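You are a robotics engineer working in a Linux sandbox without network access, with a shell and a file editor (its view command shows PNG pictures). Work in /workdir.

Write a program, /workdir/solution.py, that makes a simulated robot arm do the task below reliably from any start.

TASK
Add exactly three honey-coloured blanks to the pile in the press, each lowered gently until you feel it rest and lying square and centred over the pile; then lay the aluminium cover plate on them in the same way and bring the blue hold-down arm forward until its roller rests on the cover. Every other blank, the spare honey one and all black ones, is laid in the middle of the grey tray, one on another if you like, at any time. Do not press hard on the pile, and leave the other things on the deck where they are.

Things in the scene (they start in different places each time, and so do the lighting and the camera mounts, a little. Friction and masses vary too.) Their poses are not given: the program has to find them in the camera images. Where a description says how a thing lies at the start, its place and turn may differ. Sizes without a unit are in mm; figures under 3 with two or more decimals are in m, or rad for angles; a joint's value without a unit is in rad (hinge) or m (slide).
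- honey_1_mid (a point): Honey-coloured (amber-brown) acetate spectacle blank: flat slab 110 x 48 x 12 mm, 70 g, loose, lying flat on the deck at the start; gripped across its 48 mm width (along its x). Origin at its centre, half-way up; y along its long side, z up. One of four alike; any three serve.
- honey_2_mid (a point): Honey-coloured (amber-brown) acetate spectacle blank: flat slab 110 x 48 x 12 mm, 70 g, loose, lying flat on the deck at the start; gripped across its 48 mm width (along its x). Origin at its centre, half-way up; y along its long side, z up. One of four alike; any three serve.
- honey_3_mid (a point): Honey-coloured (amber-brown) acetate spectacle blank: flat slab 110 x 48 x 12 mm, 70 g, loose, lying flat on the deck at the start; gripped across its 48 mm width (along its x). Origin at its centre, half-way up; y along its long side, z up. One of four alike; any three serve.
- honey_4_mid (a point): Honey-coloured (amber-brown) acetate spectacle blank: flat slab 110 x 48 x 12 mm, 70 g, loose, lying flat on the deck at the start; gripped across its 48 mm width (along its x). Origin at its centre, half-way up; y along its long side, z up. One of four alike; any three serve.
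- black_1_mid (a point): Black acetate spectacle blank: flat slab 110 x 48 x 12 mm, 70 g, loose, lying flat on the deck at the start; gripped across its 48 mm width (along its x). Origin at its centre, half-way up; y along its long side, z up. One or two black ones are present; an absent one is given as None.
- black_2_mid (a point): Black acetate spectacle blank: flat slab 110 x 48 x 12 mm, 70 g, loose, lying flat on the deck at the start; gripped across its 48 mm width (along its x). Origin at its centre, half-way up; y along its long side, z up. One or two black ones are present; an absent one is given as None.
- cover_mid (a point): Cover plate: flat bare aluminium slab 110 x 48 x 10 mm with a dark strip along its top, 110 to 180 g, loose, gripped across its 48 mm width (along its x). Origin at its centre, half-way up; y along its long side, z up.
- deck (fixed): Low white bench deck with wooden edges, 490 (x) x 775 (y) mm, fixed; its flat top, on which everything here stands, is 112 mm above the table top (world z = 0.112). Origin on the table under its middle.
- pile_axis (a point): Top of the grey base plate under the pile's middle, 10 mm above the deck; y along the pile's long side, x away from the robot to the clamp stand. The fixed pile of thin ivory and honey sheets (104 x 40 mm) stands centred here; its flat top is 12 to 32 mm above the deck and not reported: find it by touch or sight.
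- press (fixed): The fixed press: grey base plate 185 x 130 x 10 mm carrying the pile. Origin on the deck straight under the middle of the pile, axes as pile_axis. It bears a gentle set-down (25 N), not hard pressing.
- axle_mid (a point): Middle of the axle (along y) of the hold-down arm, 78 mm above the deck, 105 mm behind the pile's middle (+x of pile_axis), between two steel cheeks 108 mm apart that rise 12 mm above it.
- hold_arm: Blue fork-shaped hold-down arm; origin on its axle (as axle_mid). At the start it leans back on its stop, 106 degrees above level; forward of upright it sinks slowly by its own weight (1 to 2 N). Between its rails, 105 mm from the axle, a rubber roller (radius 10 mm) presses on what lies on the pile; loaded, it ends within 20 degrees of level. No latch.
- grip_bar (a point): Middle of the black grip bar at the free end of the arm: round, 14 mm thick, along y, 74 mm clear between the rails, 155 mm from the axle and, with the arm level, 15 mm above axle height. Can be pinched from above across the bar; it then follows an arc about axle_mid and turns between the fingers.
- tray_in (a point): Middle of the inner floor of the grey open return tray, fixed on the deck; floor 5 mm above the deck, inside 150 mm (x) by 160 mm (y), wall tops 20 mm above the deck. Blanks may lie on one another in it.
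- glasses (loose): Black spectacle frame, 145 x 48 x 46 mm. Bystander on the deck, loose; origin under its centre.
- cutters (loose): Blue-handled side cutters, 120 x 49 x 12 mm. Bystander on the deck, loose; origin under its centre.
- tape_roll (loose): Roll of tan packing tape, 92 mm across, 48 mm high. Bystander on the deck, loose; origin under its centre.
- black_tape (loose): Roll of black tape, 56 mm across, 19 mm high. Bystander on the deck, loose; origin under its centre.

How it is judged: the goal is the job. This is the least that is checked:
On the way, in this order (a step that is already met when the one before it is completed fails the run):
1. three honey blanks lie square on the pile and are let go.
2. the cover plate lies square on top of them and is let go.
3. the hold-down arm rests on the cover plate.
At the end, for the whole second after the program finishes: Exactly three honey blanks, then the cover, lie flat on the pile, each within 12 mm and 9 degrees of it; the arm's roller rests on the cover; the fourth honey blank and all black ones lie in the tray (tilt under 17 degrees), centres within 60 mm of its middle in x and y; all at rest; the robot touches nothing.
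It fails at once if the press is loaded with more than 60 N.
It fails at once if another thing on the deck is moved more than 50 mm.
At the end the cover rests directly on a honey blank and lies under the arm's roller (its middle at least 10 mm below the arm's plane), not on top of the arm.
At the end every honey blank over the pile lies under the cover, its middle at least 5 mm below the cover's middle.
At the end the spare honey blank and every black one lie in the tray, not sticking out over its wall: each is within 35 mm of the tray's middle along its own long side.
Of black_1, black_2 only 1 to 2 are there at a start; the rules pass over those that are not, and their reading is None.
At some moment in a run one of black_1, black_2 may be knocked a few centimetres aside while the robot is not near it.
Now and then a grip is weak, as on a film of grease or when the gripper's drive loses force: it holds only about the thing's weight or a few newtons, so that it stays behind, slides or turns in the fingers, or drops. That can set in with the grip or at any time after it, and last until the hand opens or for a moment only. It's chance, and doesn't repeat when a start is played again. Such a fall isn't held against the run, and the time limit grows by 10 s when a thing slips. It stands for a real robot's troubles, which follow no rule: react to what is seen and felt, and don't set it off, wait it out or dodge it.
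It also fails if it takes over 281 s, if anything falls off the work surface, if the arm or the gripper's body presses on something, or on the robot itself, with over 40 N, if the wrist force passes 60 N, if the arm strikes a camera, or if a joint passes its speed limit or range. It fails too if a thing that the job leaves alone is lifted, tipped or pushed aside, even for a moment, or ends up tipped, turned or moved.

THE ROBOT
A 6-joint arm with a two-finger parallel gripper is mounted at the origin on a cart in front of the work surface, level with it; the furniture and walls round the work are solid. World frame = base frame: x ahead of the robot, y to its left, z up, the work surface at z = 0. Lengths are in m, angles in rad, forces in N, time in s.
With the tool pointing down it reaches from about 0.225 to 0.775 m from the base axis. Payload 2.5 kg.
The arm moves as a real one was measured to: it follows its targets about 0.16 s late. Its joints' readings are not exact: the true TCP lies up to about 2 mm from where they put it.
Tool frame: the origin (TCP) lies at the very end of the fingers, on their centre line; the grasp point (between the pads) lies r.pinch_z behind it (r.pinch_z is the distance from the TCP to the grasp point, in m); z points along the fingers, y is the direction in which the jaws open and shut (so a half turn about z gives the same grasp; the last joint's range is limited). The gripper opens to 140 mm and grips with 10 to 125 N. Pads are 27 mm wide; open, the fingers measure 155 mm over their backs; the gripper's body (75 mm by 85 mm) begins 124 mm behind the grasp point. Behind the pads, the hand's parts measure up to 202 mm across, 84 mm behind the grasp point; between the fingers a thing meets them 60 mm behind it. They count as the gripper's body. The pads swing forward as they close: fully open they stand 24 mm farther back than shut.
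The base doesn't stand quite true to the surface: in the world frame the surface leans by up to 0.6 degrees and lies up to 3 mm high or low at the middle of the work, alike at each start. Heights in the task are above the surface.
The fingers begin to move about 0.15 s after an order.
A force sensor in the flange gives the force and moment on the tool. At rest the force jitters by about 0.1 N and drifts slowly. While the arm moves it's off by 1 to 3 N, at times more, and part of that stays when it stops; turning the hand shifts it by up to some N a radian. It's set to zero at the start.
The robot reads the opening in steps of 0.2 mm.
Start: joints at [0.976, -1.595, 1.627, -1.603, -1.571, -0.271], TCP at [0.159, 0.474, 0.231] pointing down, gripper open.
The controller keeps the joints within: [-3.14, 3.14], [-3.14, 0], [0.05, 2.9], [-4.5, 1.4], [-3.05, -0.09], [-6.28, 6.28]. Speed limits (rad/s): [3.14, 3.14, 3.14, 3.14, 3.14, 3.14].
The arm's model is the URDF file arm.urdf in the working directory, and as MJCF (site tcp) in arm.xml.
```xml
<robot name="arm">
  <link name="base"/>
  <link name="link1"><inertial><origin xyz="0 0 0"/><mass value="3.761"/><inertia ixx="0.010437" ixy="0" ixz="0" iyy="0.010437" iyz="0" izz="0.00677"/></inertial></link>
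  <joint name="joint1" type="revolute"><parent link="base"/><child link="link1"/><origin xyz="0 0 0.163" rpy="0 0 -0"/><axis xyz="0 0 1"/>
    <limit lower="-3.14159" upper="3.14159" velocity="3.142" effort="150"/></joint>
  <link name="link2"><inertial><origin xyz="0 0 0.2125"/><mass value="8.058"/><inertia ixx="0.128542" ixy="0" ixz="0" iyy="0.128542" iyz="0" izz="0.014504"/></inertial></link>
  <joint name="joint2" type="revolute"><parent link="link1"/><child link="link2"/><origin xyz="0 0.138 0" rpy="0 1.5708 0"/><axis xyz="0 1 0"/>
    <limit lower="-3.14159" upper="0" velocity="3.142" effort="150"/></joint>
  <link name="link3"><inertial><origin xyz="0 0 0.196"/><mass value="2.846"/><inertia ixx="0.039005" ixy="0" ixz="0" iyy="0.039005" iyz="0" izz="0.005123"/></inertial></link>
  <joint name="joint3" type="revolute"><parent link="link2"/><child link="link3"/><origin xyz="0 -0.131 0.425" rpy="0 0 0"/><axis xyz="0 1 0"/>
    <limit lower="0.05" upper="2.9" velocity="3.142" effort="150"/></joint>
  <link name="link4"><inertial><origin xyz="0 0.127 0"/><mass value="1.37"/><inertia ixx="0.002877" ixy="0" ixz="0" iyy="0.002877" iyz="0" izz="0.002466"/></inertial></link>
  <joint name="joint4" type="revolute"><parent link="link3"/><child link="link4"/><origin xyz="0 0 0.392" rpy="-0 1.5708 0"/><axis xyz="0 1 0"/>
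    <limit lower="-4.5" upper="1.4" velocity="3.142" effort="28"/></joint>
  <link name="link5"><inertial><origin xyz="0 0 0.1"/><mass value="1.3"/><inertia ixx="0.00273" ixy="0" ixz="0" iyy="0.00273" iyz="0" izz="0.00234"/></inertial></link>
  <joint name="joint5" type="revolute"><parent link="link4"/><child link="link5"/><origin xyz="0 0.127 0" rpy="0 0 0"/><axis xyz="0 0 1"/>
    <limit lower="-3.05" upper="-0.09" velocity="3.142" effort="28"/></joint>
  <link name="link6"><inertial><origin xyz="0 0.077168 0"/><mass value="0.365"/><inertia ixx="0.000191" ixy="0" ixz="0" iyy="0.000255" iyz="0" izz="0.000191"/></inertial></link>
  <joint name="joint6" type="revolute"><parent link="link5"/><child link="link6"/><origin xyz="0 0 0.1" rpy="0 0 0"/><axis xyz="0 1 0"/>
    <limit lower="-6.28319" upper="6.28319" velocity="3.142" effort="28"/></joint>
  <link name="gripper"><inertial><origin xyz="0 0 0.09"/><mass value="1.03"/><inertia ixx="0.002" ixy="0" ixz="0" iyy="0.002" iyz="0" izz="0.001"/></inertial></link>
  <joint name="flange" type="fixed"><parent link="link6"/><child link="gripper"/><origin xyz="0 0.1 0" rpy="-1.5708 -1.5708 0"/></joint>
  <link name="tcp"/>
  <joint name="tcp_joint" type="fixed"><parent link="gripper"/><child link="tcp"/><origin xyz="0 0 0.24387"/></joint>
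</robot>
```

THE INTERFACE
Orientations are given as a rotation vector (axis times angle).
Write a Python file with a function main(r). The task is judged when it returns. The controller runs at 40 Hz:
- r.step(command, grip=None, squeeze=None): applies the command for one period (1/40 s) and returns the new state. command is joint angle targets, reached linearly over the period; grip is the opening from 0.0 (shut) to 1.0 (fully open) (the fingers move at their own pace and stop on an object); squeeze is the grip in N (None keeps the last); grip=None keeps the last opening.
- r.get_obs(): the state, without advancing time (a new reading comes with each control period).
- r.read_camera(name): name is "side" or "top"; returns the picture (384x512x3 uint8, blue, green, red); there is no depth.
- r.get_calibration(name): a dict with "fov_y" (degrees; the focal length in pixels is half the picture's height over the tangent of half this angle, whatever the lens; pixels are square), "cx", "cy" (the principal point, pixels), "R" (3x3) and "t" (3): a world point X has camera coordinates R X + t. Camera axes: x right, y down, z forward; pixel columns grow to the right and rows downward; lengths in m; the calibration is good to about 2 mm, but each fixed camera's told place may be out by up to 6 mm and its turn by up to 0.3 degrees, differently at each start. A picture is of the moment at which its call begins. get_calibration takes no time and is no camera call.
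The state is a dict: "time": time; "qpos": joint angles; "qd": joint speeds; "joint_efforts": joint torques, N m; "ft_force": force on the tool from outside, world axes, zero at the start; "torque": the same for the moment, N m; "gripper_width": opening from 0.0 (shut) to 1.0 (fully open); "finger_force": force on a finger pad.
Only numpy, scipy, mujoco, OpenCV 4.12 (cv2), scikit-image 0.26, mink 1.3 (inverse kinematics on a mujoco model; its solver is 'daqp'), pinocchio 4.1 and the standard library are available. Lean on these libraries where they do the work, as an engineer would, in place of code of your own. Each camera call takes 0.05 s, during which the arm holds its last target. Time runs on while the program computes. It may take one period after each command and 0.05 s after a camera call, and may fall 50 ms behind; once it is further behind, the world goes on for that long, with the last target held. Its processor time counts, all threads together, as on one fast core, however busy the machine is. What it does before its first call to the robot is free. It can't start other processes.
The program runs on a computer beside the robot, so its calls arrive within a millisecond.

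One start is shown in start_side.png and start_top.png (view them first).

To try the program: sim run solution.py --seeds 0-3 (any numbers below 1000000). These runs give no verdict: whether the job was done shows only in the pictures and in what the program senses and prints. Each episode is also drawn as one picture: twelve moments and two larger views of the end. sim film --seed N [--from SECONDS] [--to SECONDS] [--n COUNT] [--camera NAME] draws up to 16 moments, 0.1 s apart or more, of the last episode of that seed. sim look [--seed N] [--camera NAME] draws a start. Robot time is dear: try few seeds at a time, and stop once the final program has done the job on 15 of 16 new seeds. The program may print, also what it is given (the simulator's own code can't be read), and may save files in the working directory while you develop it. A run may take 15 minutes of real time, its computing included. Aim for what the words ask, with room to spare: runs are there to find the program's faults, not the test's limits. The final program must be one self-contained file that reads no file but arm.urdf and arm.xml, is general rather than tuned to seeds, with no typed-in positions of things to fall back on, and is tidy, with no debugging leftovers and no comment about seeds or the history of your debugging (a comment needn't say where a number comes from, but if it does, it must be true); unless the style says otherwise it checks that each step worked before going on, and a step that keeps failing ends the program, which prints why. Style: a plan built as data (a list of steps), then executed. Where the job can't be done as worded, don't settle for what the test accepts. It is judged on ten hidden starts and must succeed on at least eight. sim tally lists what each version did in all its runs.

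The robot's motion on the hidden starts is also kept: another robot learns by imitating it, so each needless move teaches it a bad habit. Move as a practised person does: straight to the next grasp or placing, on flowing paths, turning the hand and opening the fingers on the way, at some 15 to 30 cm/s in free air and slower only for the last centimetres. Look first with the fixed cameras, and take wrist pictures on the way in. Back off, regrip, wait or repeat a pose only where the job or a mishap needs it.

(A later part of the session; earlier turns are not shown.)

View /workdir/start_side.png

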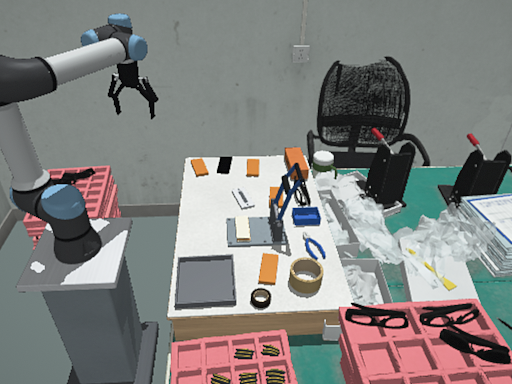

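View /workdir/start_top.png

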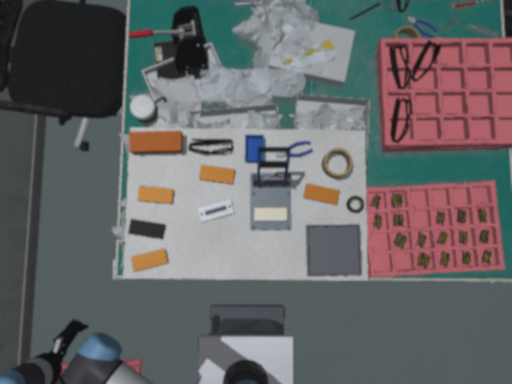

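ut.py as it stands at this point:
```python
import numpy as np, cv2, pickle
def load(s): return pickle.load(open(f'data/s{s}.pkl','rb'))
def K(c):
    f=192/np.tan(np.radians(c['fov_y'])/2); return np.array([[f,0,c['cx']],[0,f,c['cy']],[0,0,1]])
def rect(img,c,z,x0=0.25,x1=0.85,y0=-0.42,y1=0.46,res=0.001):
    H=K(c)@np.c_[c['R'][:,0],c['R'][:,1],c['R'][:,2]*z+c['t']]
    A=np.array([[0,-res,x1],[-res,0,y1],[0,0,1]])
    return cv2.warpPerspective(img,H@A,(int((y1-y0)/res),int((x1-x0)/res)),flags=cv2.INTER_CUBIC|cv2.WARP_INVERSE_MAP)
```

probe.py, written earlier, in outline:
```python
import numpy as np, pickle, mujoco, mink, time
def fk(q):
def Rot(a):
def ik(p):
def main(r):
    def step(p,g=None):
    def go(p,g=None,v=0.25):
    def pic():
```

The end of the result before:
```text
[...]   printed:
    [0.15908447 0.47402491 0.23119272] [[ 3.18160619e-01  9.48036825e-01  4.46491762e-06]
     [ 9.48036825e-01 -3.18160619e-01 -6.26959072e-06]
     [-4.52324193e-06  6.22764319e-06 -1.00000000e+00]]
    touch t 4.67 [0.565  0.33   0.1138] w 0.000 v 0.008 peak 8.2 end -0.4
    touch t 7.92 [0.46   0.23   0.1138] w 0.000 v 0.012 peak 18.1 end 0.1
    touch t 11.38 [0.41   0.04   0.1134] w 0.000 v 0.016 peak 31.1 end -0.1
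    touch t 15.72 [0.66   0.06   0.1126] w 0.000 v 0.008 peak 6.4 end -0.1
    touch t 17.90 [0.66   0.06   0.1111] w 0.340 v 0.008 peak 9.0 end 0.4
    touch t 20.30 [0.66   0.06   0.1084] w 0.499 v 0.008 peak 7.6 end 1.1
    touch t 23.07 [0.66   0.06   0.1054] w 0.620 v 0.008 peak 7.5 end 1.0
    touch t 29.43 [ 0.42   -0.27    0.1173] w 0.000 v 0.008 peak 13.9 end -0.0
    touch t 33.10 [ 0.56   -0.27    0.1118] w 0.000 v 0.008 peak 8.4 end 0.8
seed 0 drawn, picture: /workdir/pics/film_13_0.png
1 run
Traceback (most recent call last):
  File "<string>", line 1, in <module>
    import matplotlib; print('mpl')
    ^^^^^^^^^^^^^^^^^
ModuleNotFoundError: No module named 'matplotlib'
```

```bash
cd /workdir; python3 -c "
import pickle,numpy as np,cv2
np.set_printoptions(precision=4,suppress=True,linewidth=200)
L,P,ct,cs=pickle.load(open('data/probe.pkl','rb'))
for a,b in((11.1,11.8),(15.4,16.1)):
  for l in L[(L[:,0]>a)&(L[:,0]<b)]: print(l[[0,3,7]],l[8:14].round(2))
print()
for l in L[::12][:70]: print(l[0].round(2),l[5:8],l[8:14].round(2),l[14:].round(3))
for l in L[(L[:,0]>16)&(L[:,0]<16.9)]: print(l[[0,14,15]])
cv2.imwrite('pics/a.png',np.vstack([np.hstack([p[1] for p in P[:4]]),np.hstack([p[2] for p in P[:4]]),np.hstack([p[1] for p in P[3:]]),np.hstack([p[2] for p in P[3:]])]))
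"
```

View /workdir/pics/a.png

View /workdir/pics/film_13_0.png

```text
[11.125   0.1139  0.1133] [-15.44   2.16  30.84   0.85   4.53   0.02]
[11.15    0.1139  0.1134] [-12.03   1.6   20.53   0.59   3.24   0.01]
[11.175   0.1139  0.1135] [-8.51  0.72 11.32  0.34  1.96  0.03]
[11.2     0.1139  0.1135] [-6.04  0.57  6.07  0.22  1.23  0.03]
[11.225   0.1139  0.1136] [-4.4   0.19  2.63  0.08  0.7   0.02]
[11.25    0.1139  0.1136] [-3.21 -0.05  0.1   0.01  0.2  -0.  ]
[11.275   0.1139  0.1136] [-3.39  0.03 -0.25  0.    0.1   0.02]
[11.3     0.1139  0.1137] [-3.01 -0.04  0.02  0.01  0.11  0.01]
[11.325   0.1139  0.1137] [-3.27  0.07 -0.22 -0.01  0.11  0.  ]
[11.35    0.1139  0.1138] [-3.1   0.13 -0.24 -0.01  0.11  0.02]
[11.375   0.1139  0.1138] [-3.13 -0.31 -0.39 -0.    0.11  0.  ]
[11.5     0.1145  0.1139] [-3.13  0.3  -0.39  0.    0.1   0.01]
[11.525   0.116   0.1139] [-2.99 -0.02 -0.3   0.01  0.1   0.01]
[11.55    0.1185  0.114 ] [-2.7   0.45 -0.49  0.01  0.11  0.  ]
[11.575   0.1218  0.1142] [-2.83  0.08 -0.8  -0.01  0.09  0.01]
[11.6     0.1258  0.1148] [-3.19  0.13 -0.97  0.    0.09  0.02]
[11.625   0.1303  0.1158] [-3.15 -0.02 -0.85  0.02  0.1  -0.  ]
[11.65    0.1353  0.1173] [-2.39  0.21 -0.91 -0.01  0.09  0.01]
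[11.675   0.1407  0.1195] [-2.83 -0.83 -1.42 -0.01  0.08  0.01]
[11.7     0.1463  0.1222] [-2.84 -0.3  -1.72  0.01  0.07  0.01]
[11.725   0.152   0.1255] [-2.56 -0.41 -0.88  0.01  0.08  0.  ]
[11.75    0.1576  0.1293] [-2.46 -0.89 -1.34 -0.    0.12  0.02]
[11.775   0.1632  0.1335] [-2.45 -0.23 -0.88  0.02  0.08  0.01]
[15.425   0.1114  0.1126] [-3.34 -0.06  4.99  0.03  0.39 -0.  ]
[15.45    0.1131  0.1125] [-4.66  0.32  6.48  0.05  0.9   0.01]
[15.475   0.1131  0.1125] [-5.52  0.01  6.63  0.02  1.06  0.01]
[15.5     0.1131  0.1126] [-4.15 -0.26  3.32  0.03  0.64  0.03]
[15.525   0.1131  0.1126] [-3.62 -0.1   0.93  0.    0.32  0.  ]
[15.55    0.1131  0.1127] [-2.79 -0.4  -0.21 -0.    0.1   0.  ]
[15.575   0.1131  0.1127] [-2.75 -0.27  0.54  0.    0.08  0.02]
[15.6     0.1131  0.1128] [-2.68 -0.58  0.36 -0.02  0.1   0.  ]
[15.625   0.1131  0.1129] [-2.18  0.32  0.04  0.02  0.07  0.  ]
[15.65    0.1131  0.1129] [-2.18 -0.29 -0.    0.01  0.09  0.01]
[15.675   0.1131  0.113 ] [-2.07 -0.03  0.27  0.01  0.08  0.02]
[15.7     0.1131  0.113 ] [-2.55  0.17  0.24  0.01  0.09  0.01]
[15.725   0.1131  0.113 ] [-2.37  0.05  0.11 -0.01  0.09  0.  ]
[15.85    0.1131  0.1131] [-2.44  0.39  0.23  0.    0.1  -0.  ]
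[15.875   0.1132  0.1131] [-2.41  0.11  0.34  0.    0.1   0.01]
[15.9     0.1134  0.1131] [-2.25  0.14 -0.12  0.    0.09  0.  ]
[15.925   0.1136  0.1131] [-2.38  0.34 -0.36  0.02  0.07  0.  ]
[15.95    0.1139  0.1131] [-2.29  0.5  -0.    0.01  0.09  0.01]
[15.975   0.1141  0.1132] [-2.6   0.7  -0.07  0.    0.09  0.  ]
[16.      0.1145  0.1133] [-2.25  0.29  0.03  0.01  0.1   0.01]
[16.025   0.1148  0.1134] [-2.18 -0.15  0.01 -0.01  0.1  -0.  ]
[16.05    0.1152  0.1136] [-2.72  0.11 -0.18  0.    0.1  -0.02]
[16.075   0.1155  0.1138] [-2.5   0.26  0.14  0.01  0.09  0.01]

0.02 [0.1591 0.474  0.2312] [ 0.08 -0.09  0.05 -0.    0.   -0.01] [1. 0.]
0.32 [0.1657 0.4717 0.2305] [-1.02  0.27  0.17  0.03  0.08 -0.  ] [0.706 0.   ]
0.62 [0.1966 0.4609 0.2274] [-1.77  0.56 -0.4   0.02  0.08  0.01] [0.171 0.   ]
0.92 [0.2482 0.4427 0.2222] [-1.3   0.13 -0.97  0.03  0.05 -0.  ] [0. 0.]
1.23 [0.3129 0.4199 0.2157] [-1.25  0.21  0.03 -0.    0.06  0.01] [0. 0.]
1.52 [0.3831 0.3951 0.2086] [-2.57  0.8   0.39  0.    0.07  0.  ] [0. 0.]
1.82 [0.4509 0.3709 0.2017] [-2.03  0.49  0.29  0.01  0.05 -0.01] [0. 0.]
2.12 [0.5088 0.3502 0.1958] [-3.17  0.41 -0.29 -0.01  0.05 -0.01] [0. 0.]
2.42 [0.5489 0.3358 0.1916] [-2.63  0.31 -0.46 -0.    0.06 -0.  ] [0. 0.]
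2.72 [0.5643 0.3303 0.1883] [-2.76  0.39  0.14 -0.01  0.08  0.  ] [0. 0.]
3.02 [0.5652 0.3301 0.1452] [-2.51 -0.68  0.8  -0.01  0.09 -0.  ] [0. 0.]
3.32 [0.5649 0.33   0.1217] [-2.57  0.    0.1  -0.    0.1   0.01] [0. 0.]
3.62 [0.565  0.33   0.1198] [-2.9   0.11 -0.08 -0.02  0.09  0.02] [0. 0.]
3.92 [0.565  0.33   0.1174] [-2.98  0.26  0.06  0.    0.09 -0.01] [0. 0.]
4.22 [0.565 0.33  0.115] [-2.3   0.08  0.36  0.01  0.09  0.  ] [0. 0.]
4.53 [0.565 0.33  0.114] [-2.69  0.46  0.02  0.    0.09  0.01] [0. 0.]
4.92 [0.5648 0.3299 0.1161] [-2.55  0.36 -1.44  0.02  0.09 -0.  ] [0. 0.]
5.22 [0.5653 0.3301 0.1634] [-1.6  -0.53 -0.08  0.01  0.08  0.01] [0. 0.]
5.52 [0.5589 0.3241 0.1891] [-1.71  0.62  0.58  0.11 -0.03 -0.  ] [0. 0.]
5.82 [0.5166 0.2834 0.1904] [-1.84 -0.33  0.11  0.02  0.05 -0.  ] [0. 0.]
6.12 [0.4704 0.2396 0.1904] [-3.2  -0.17 -0.05 -0.11  0.18  0.01] [0. 0.]
6.42 [0.4607 0.2303 0.1723] [-3.56  0.16  0.37 -0.    0.12 -0.01] [0. 0.]
6.72 [0.4598 0.23   0.1262] [-2.08  0.01 -0.51  0.    0.09 -0.01] [0. 0.]
7.02 [0.46   0.23   0.1207] [-2.62  0.11  0.   -0.    0.1   0.02] [0. 0.]
7.32 [0.46   0.23   0.1174] [-2.21  0.15  0.25 -0.01  0.1  -0.  ] [0. 0.]
7.62 [0.46   0.23   0.1138] [-5.38 -0.45 10.04 -0.28  1.26  0.02] [0.    4.629]
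7.92 [0.46   0.23   0.1142] [-2.19  0.55  0.25  0.01  0.07  0.01] [0. 0.]
8.32 [0.4599 0.23   0.1337] [-2.57 -1.62 -0.65 -0.01  0.08  0.  ] [0. 0.]
8.62 [0.4605 0.2299 0.1843] [-2.6  -0.4   0.13  0.06  0.09  0.02] [0. 0.]
8.93 [0.4537 0.2056 0.1899] [-2.91  1.03  0.62  0.1   0.08  0.01] [0. 0.]
9.22 [0.4376 0.1429 0.1902] [-3.16  0.27 -0.88  0.03  0.1   0.  ] [0. 0.]
9.52 [0.42   0.0761 0.1901] [-2.53  0.34 -0.39 -0.06  0.1  -0.  ] [0. 0.]
9.82 [0.4108 0.0424 0.1892] [-2.22  0.02  0.74 -0.04  0.11 -0.  ] [0. 0.]
10.12 [0.4104 0.04   0.1497] [-2.09  1.03 -0.72  0.02  0.09  0.  ] [0. 0.]
10.42 [0.4099 0.04   0.1221] [-2.25  0.29  0.15  0.01  0.1  -0.  ] [0. 0.]
10.72 [0.41   0.04   0.1189] [-2.72 -0.13  0.55  0.02  0.09 -0.  ] [0. 0.]
11.02 [0.41   0.04   0.1142] [-2.6   0.12  0.36 -0.    0.09  0.02] [0. 0.]
11.32 [0.41   0.04   0.1137] [-3.27  0.07 -0.22 -0.01  0.11  0.  ] [0. 0.]
11.72 [0.4098 0.04   0.1255] [-2.56 -0.41 -0.88  0.01  0.08  0.  ] [0. 0.]
12.02 [0.4106 0.0399 0.1795] [-2.68 -0.5   0.38 -0.01  0.09  0.02] [0. 0.]
12.32 [0.4242 0.0411 0.19  ] [-4.03  0.78  0.02  0.02  0.21 -0.01] [0. 0.]
12.62 [0.4761 0.0451 0.1905] [-3.65  0.35 -0.16 -0.01  0.15  0.01] [0. 0.]
12.92 [0.5479 0.0508 0.1906] [-2.61 -0.45 -0.49  0.01  0.09  0.01] [0. 0.]
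13.22 [0.6155 0.0563 0.1903] [-3.01 -0.33  0.03 -0.    0.05 -0.01] [0. 0.]
13.52 [0.6549 0.0595 0.1899] [-2.46  0.64  0.07  0.03  0.01  0.02] [0. 0.]
13.82 [0.6603 0.06   0.1637] [-3.49  0.03  0.44  0.01  0.07 -0.  ] [0. 0.]
14.12 [0.6598 0.06   0.1236] [-2.68  0.5  -0.31  0.01  0.08  0.  ] [0. 0.]
14.42 [0.66   0.06   0.1205] [-2.7  -0.04  0.19  0.02  0.11  0.01] [0. 0.]
14.72 [0.66   0.06   0.1182] [-2.84  0.01  0.15  0.02  0.11  0.01] [0. 0.]
15.02 [0.66   0.06   0.1158] [-2.82  0.08  0.31  0.02  0.09  0.  ] [0. 0.]
15.32 [0.66   0.06   0.1134] [-2.75  0.12  0.26 -0.01  0.1   0.01] [0. 0.]
15.62 [0.66   0.06   0.1129] [-2.18  0.32  0.04  0.02  0.07  0.  ] [0. 0.]
16.02 [0.66   0.06   0.1134] [-2.18 -0.15  0.01 -0.01  0.1  -0.  ] [0.07 0.  ]
16.32 [0.66   0.06   0.1169] [-3.07  0.09  0.07  0.    0.11  0.  ] [0.34 0.  ]
16.62 [0.66  0.06  0.118] [-2.54  0.31 -0.45  0.01  0.09  0.01] [0.34 0.  ]
16.92 [0.66   0.06   0.1164] [-2.14 -0.08 -0.22 -0.    0.08  0.02] [0.34 0.  ]
17.23 [0.66  0.06  0.114] [-2.59 -0.16  0.12 -0.01  0.1   0.01] [0.34 0.  ]
17.52 [0.66   0.06   0.1116] [-2.99 -0.02 -0.14 -0.01  0.1   0.01] [0.34 0.  ]
17.82 [0.66   0.06   0.1114] [-2.71  0.05 -0.15  0.01  0.09 -0.  ] [0.34 0.  ]
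18.12 [0.66   0.06   0.1122] [-2.68  0.47 -0.16  0.02  0.08  0.01] [0.455 0.   ]
18.42 [0.66   0.06   0.1168] [-2.84  0.16  0.23  0.    0.1  -0.01] [0.5 0. ]
18.73 [0.66  0.06  0.118] [-2.72  0.37 -0.19  0.    0.1   0.  ] [0.5 0. ]
19.02 [0.66   0.06   0.1162] [-2.36 -0.26 -0.31 -0.01  0.08  0.01] [0.5 0. ]
19.32 [0.66   0.06   0.1138] [-2.72  0.4  -0.25  0.01  0.1   0.01] [0.5 0. ]
19.62 [0.66   0.06   0.1114] [-2.18  0.73  0.29  0.03  0.09 -0.  ] [0.5 0. ]
19.92 [0.66  0.06  0.109] [-2.5   0.12  0.58  0.01  0.11 -0.01] [0.5 0. ]
20.23 [0.66   0.06   0.1087] [-2.81  0.51  0.26  0.    0.09  0.  ] [0.5 0. ]
20.52 [0.66   0.06   0.1099] [-2.24 -0.06  0.12  0.01  0.09 -0.  ] [0.609 0.   ]
20.82 [0.66   0.06   0.1164] [-2.97 -0.21  0.01  0.01  0.1   0.01] [0.62 0.  ]
21.12 [0.66  0.06  0.118] [-2.94  0.17 -0.46  0.02  0.08  0.  ] [0.62 0.  ]
[16.025   0.0702  0.    ]
[16.05    0.1147  0.    ]
[16.075   0.1593  0.    ]
[16.1     0.2039  0.    ]
[16.125   0.2484  0.    ]
[16.15    0.2929  0.    ]
[16.175   0.3307  0.    ]
[16.2     0.3388  0.    ]
[16.225   0.3402  0.    ]
[16.25    0.3402  0.    ]
[16.275   0.3402  0.    ]
[16.3     0.3402  0.    ]
[16.325   0.3402  0.    ]
[16.35    0.3402  0.    ]
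[16.375   0.3402  0.    ]
[16.4     0.3402  0.    ]
[16.425   0.3402  0.    ]
[16.45    0.3402  0.    ]
[16.475   0.3402  0.    ]
[16.5     0.3402  0.    ]
[16.525   0.3402  0.    ]
[16.55    0.3402  0.    ]
[16.575   0.3402  0.    ]
[16.6     0.3402  0.    ]
[16.625   0.3402  0.    ]
[16.65    0.3402  0.    ]
[16.675   0.3402  0.    ]
[16.7     0.3402  0.    ]
[16.725   0.3402  0.    ]
[16.75    0.3402  0.    ]
[16.775   0.3402  0.    ]
[16.8     0.3402  0.    ]
[16.825   0.3402  0.    ]
[16.85    0.3402  0.    ]
[16.875   0.3402  0.    ]
```

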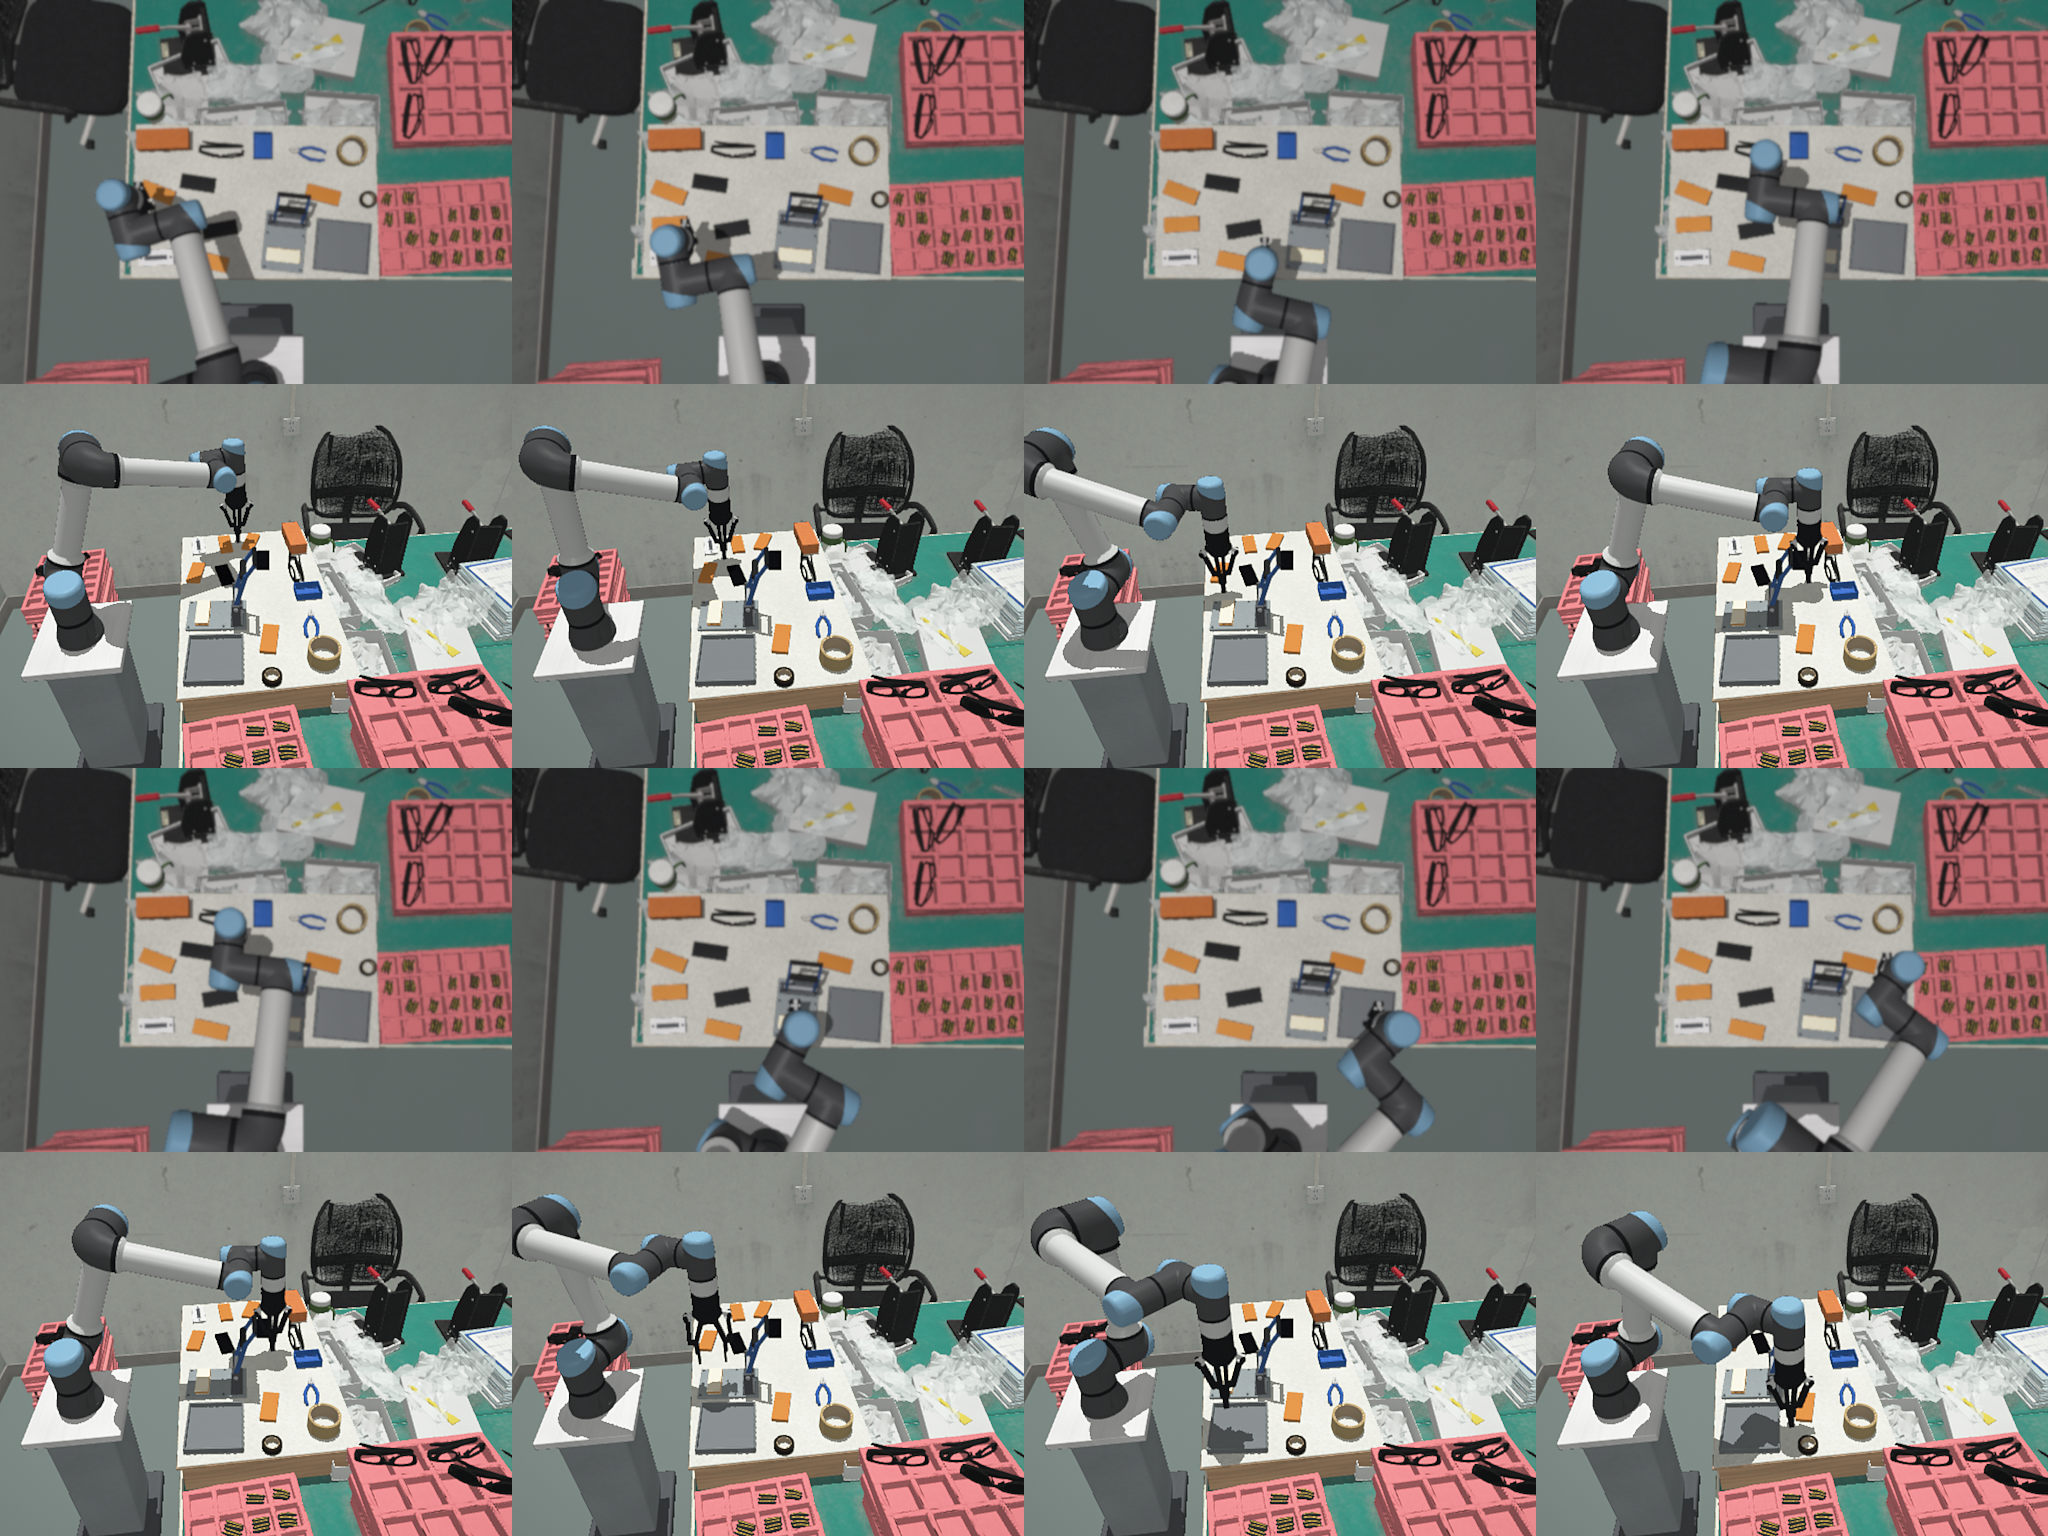

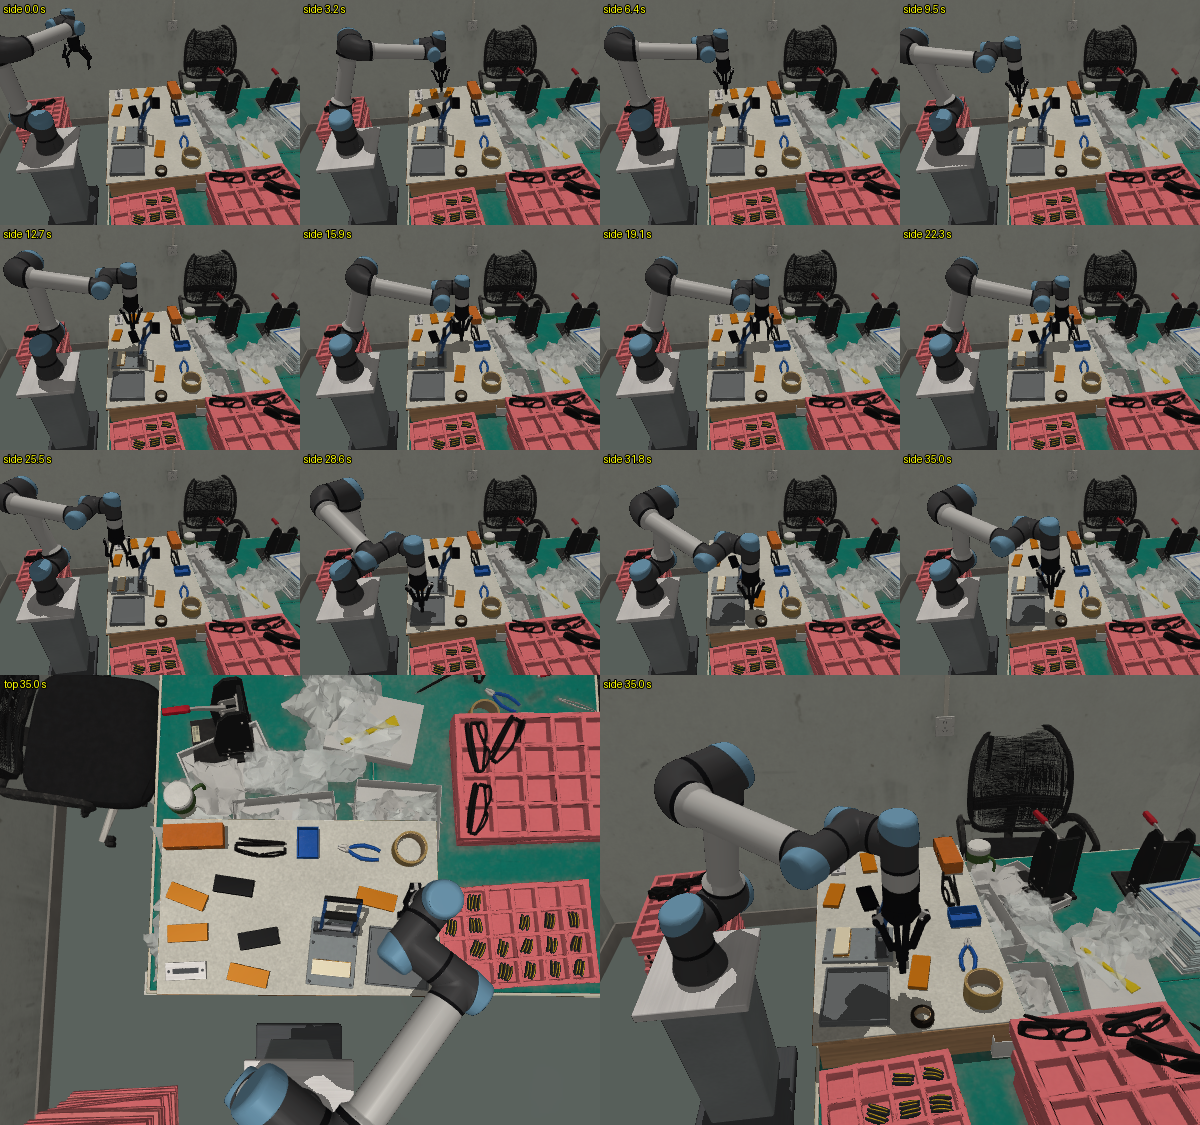

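```bash
cd /workdir; python3 -c "
from ut import *
d=load(0)
a=[cv2.resize(load(s)['side'][0][140:270,190:320],None,fx=5,fy=5,interpolation=cv2.INTER_CUBIC) for s in (1,8,9)]
b=[rect(load(3)['top'][0],load(3)['top_cal'],0.122,0.55,0.68,0.25,0.38,0.0002)[:650,:650],rect(load(3)['top'][0],load(3)['top_cal'],0.122,0.35,0.61,-0.22,0.04,0.0004)[:650,:650]]
import pickle
L,P,ct,cs=pickle.load(open('data/probe.pkl','rb'))
b.append(cv2.resize(P[2][1][220:350,190:320],None,fx=5,fy=5,interpolation=cv2.INTER_CUBIC))
b=[cv2.resize(x,(650,650)) for x in b]
cv2.imwrite('pics/a.png',np.vstack([np.hstack(a),np.hstack(b)]))
print(P[2][1][264,215:260:2])
"; sim look --seed 3 --camera top; sim look --seed 3 --camera foo
```

View /workdir/pics/a.png

```text
[[ 69 136 202]
 [ 69 136 201]
 [ 79 129 183]
 [135 122 108]
 [166 143 109]
 [180 156 120]
 [182 157 122]
 [182 158 123]
 [182 158 123]
 [181 157 122]
 [181 157 123]
 [181 156 121]
 [180 156 121]
 [181 157 122]
 [180 155 121]
 [180 156 121]
 [179 155 120]
 [161 138 105]
 [134 116  87]
 [100  88  71]
 [ 96  96  95]
 [ 97 100 102]
 [ 96  99 100]]
picture: /workdir/pics/look_4.png
refused: cameras: side, top
```

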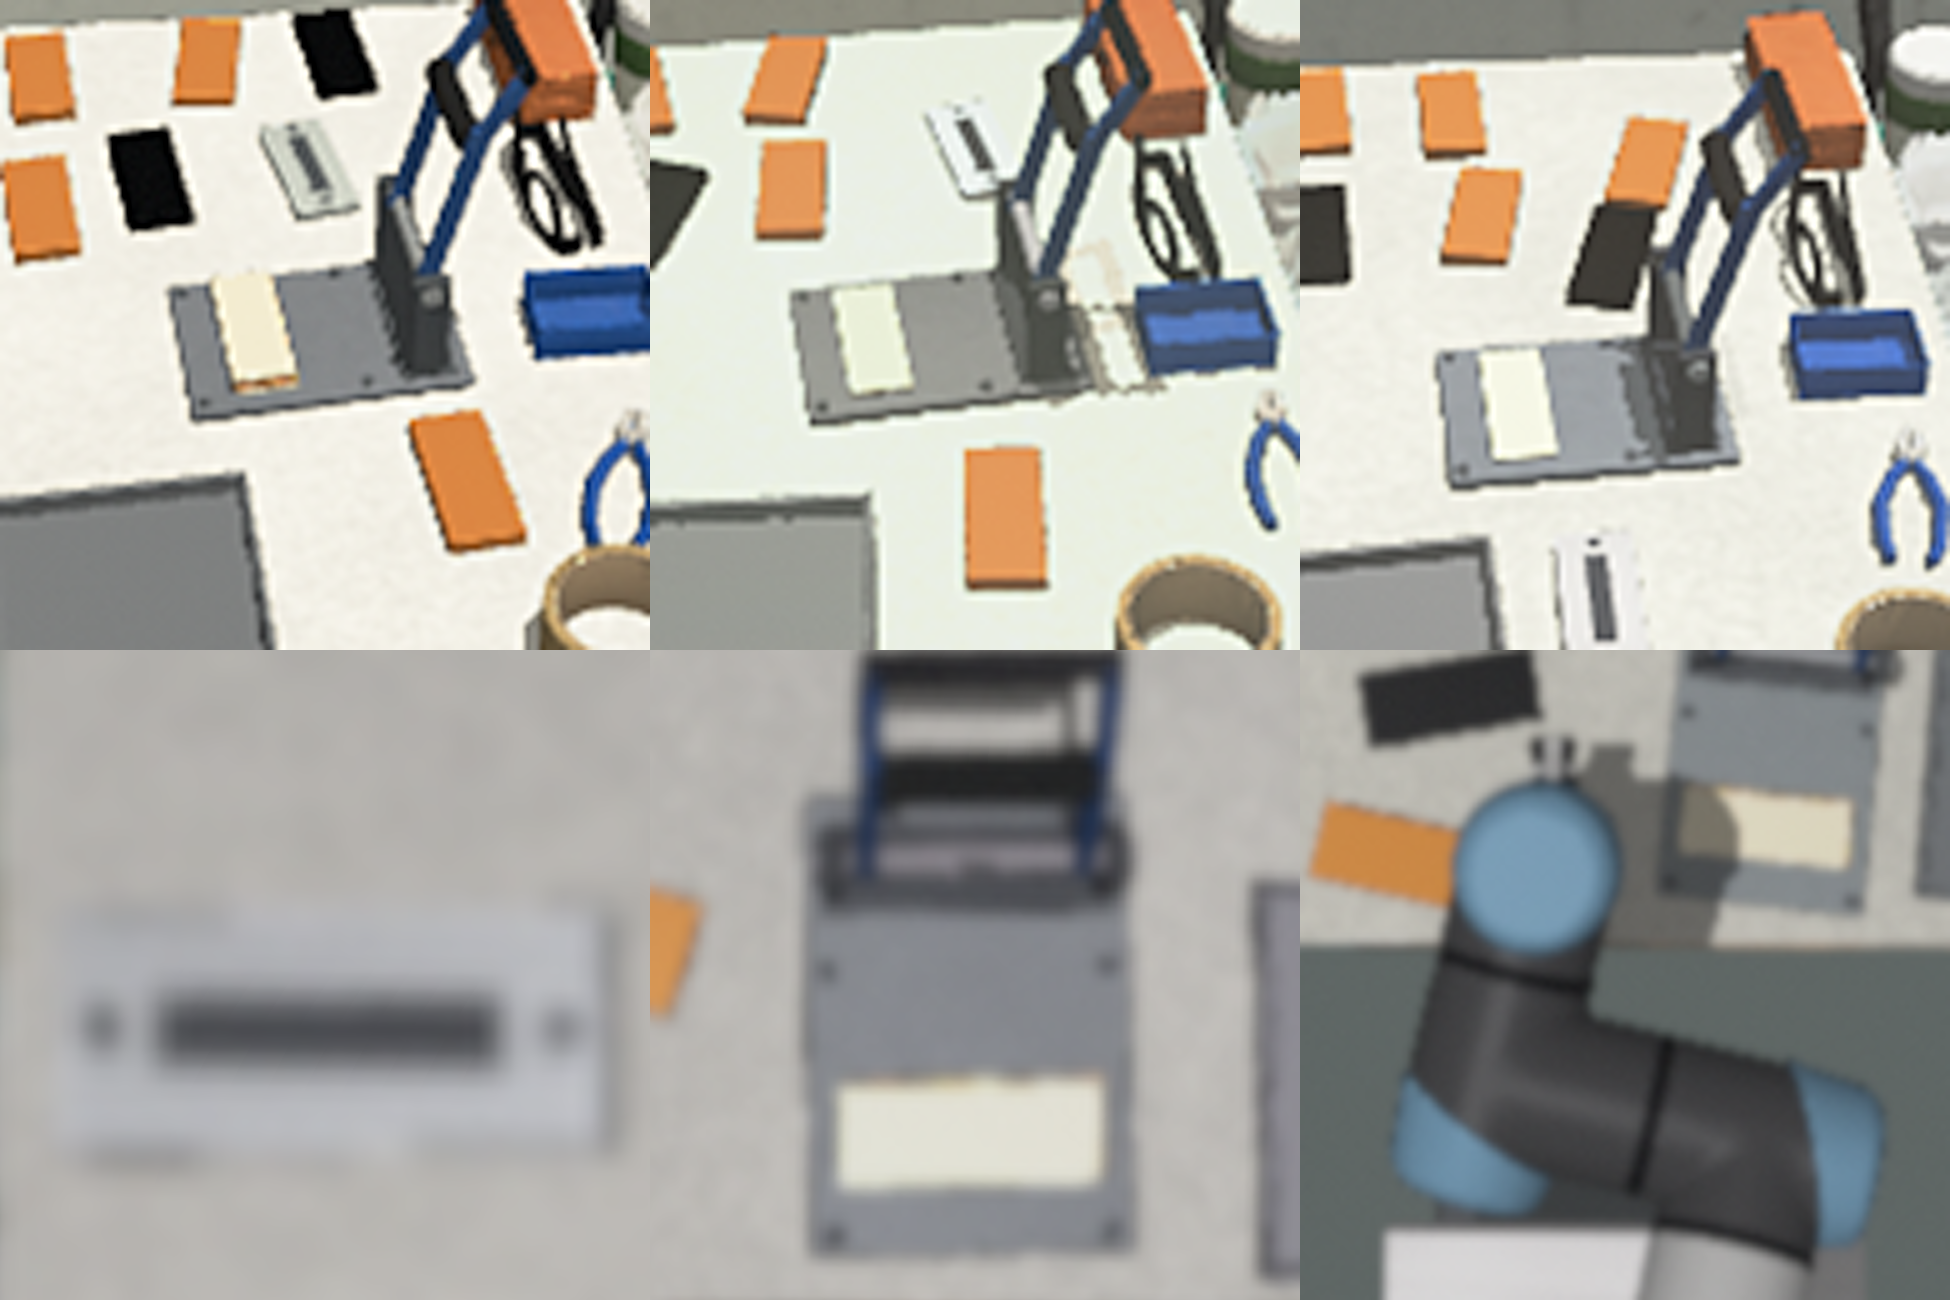

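```bash
cd /workdir; cat > capfit.py <<'E'
from ut import *
from probe import fk
np.set_printoptions(precision=1,suppress=True,linewidth=200)
L,P,ct,cs=pickle.load(open('data/probe.pkl','rb'))
for h in (0.385,0.39,0.395,0.40,0.405,0.41):
  out=[];rad=[]
  for o,top,side in P:
    p=fk(o['qpos'])[0]
    v=rect(top,ct,p[2]+h,p[0]-.06,p[0]+.06,p[1]-.06,p[1]+.06,0.001).astype(float)
    f=v[...,0]-v[...,2]; c=np.median(f[50:70,50:70])
    m=((f>0.6*c)&(v[...,0]>0.75*np.median(v[50:70,50:70,0]))).astype(np.uint8); n,lab,st,ce=cv2.connectedComponentsWithStats(m); k=lab[60,60]
    out.append(60-ce[k][::-1]); rad.append(np.sqrt(st[k,4]/np.pi))
  out=np.array(out); print(h,out.T,out.std(0),np.array(rad))
E
python3 capfit.py
```

```text
0.385 [[ 4.4  2.1  1.1  4.4  0.9  0.9  2.4]
 [ 5.3  4.3  3.4  2.2  2.4  1.  -0.1]] [1.4 1.7] [33.9 33.5 34.1 34.1 34.5 34.6 34.8]
0.39 [[3.7 2.2 1.3 3.3 1.1 1.  1.9]
 [3.7 3.1 3.1 1.8 2.7 2.4 1.3]] [1.  0.8] [33.8 33.4 34.  34.  34.3 34.4 34.6]
0.395 [[3.2 2.  1.5 2.3 1.4 1.2 1.3]
 [2.  1.9 3.  1.6 3.1 3.7 2.6]] [0.7 0.7] [33.6 33.2 33.8 33.8 34.1 34.2 34.4]
0.4 [[2.6 2.  1.9 1.2 1.5 1.4 0.9]
 [0.3 0.8 2.7 1.2 3.4 5.1 3.9]] [0.5 1.6] [33.4 33.  33.6 33.7 34.  34.1 34.3]
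0.405 [[ 2.1  2.   2.   0.2  1.7  1.6  0.3]
 [-1.3 -0.4  2.5  0.9  3.9  6.5  5.2]] [0.8 2.7] [33.3 32.9 33.5 33.6 33.8 33.9 34.1]
0.41 [[ 1.6  2.   2.2 -0.8  1.9  1.8 -0.3]
 [-3.  -1.6  2.2  0.5  4.2  7.9  6.5]] [1.1 3.8] [33.1 32.8 33.3 33.4 33.6 33.7 33.9]
```

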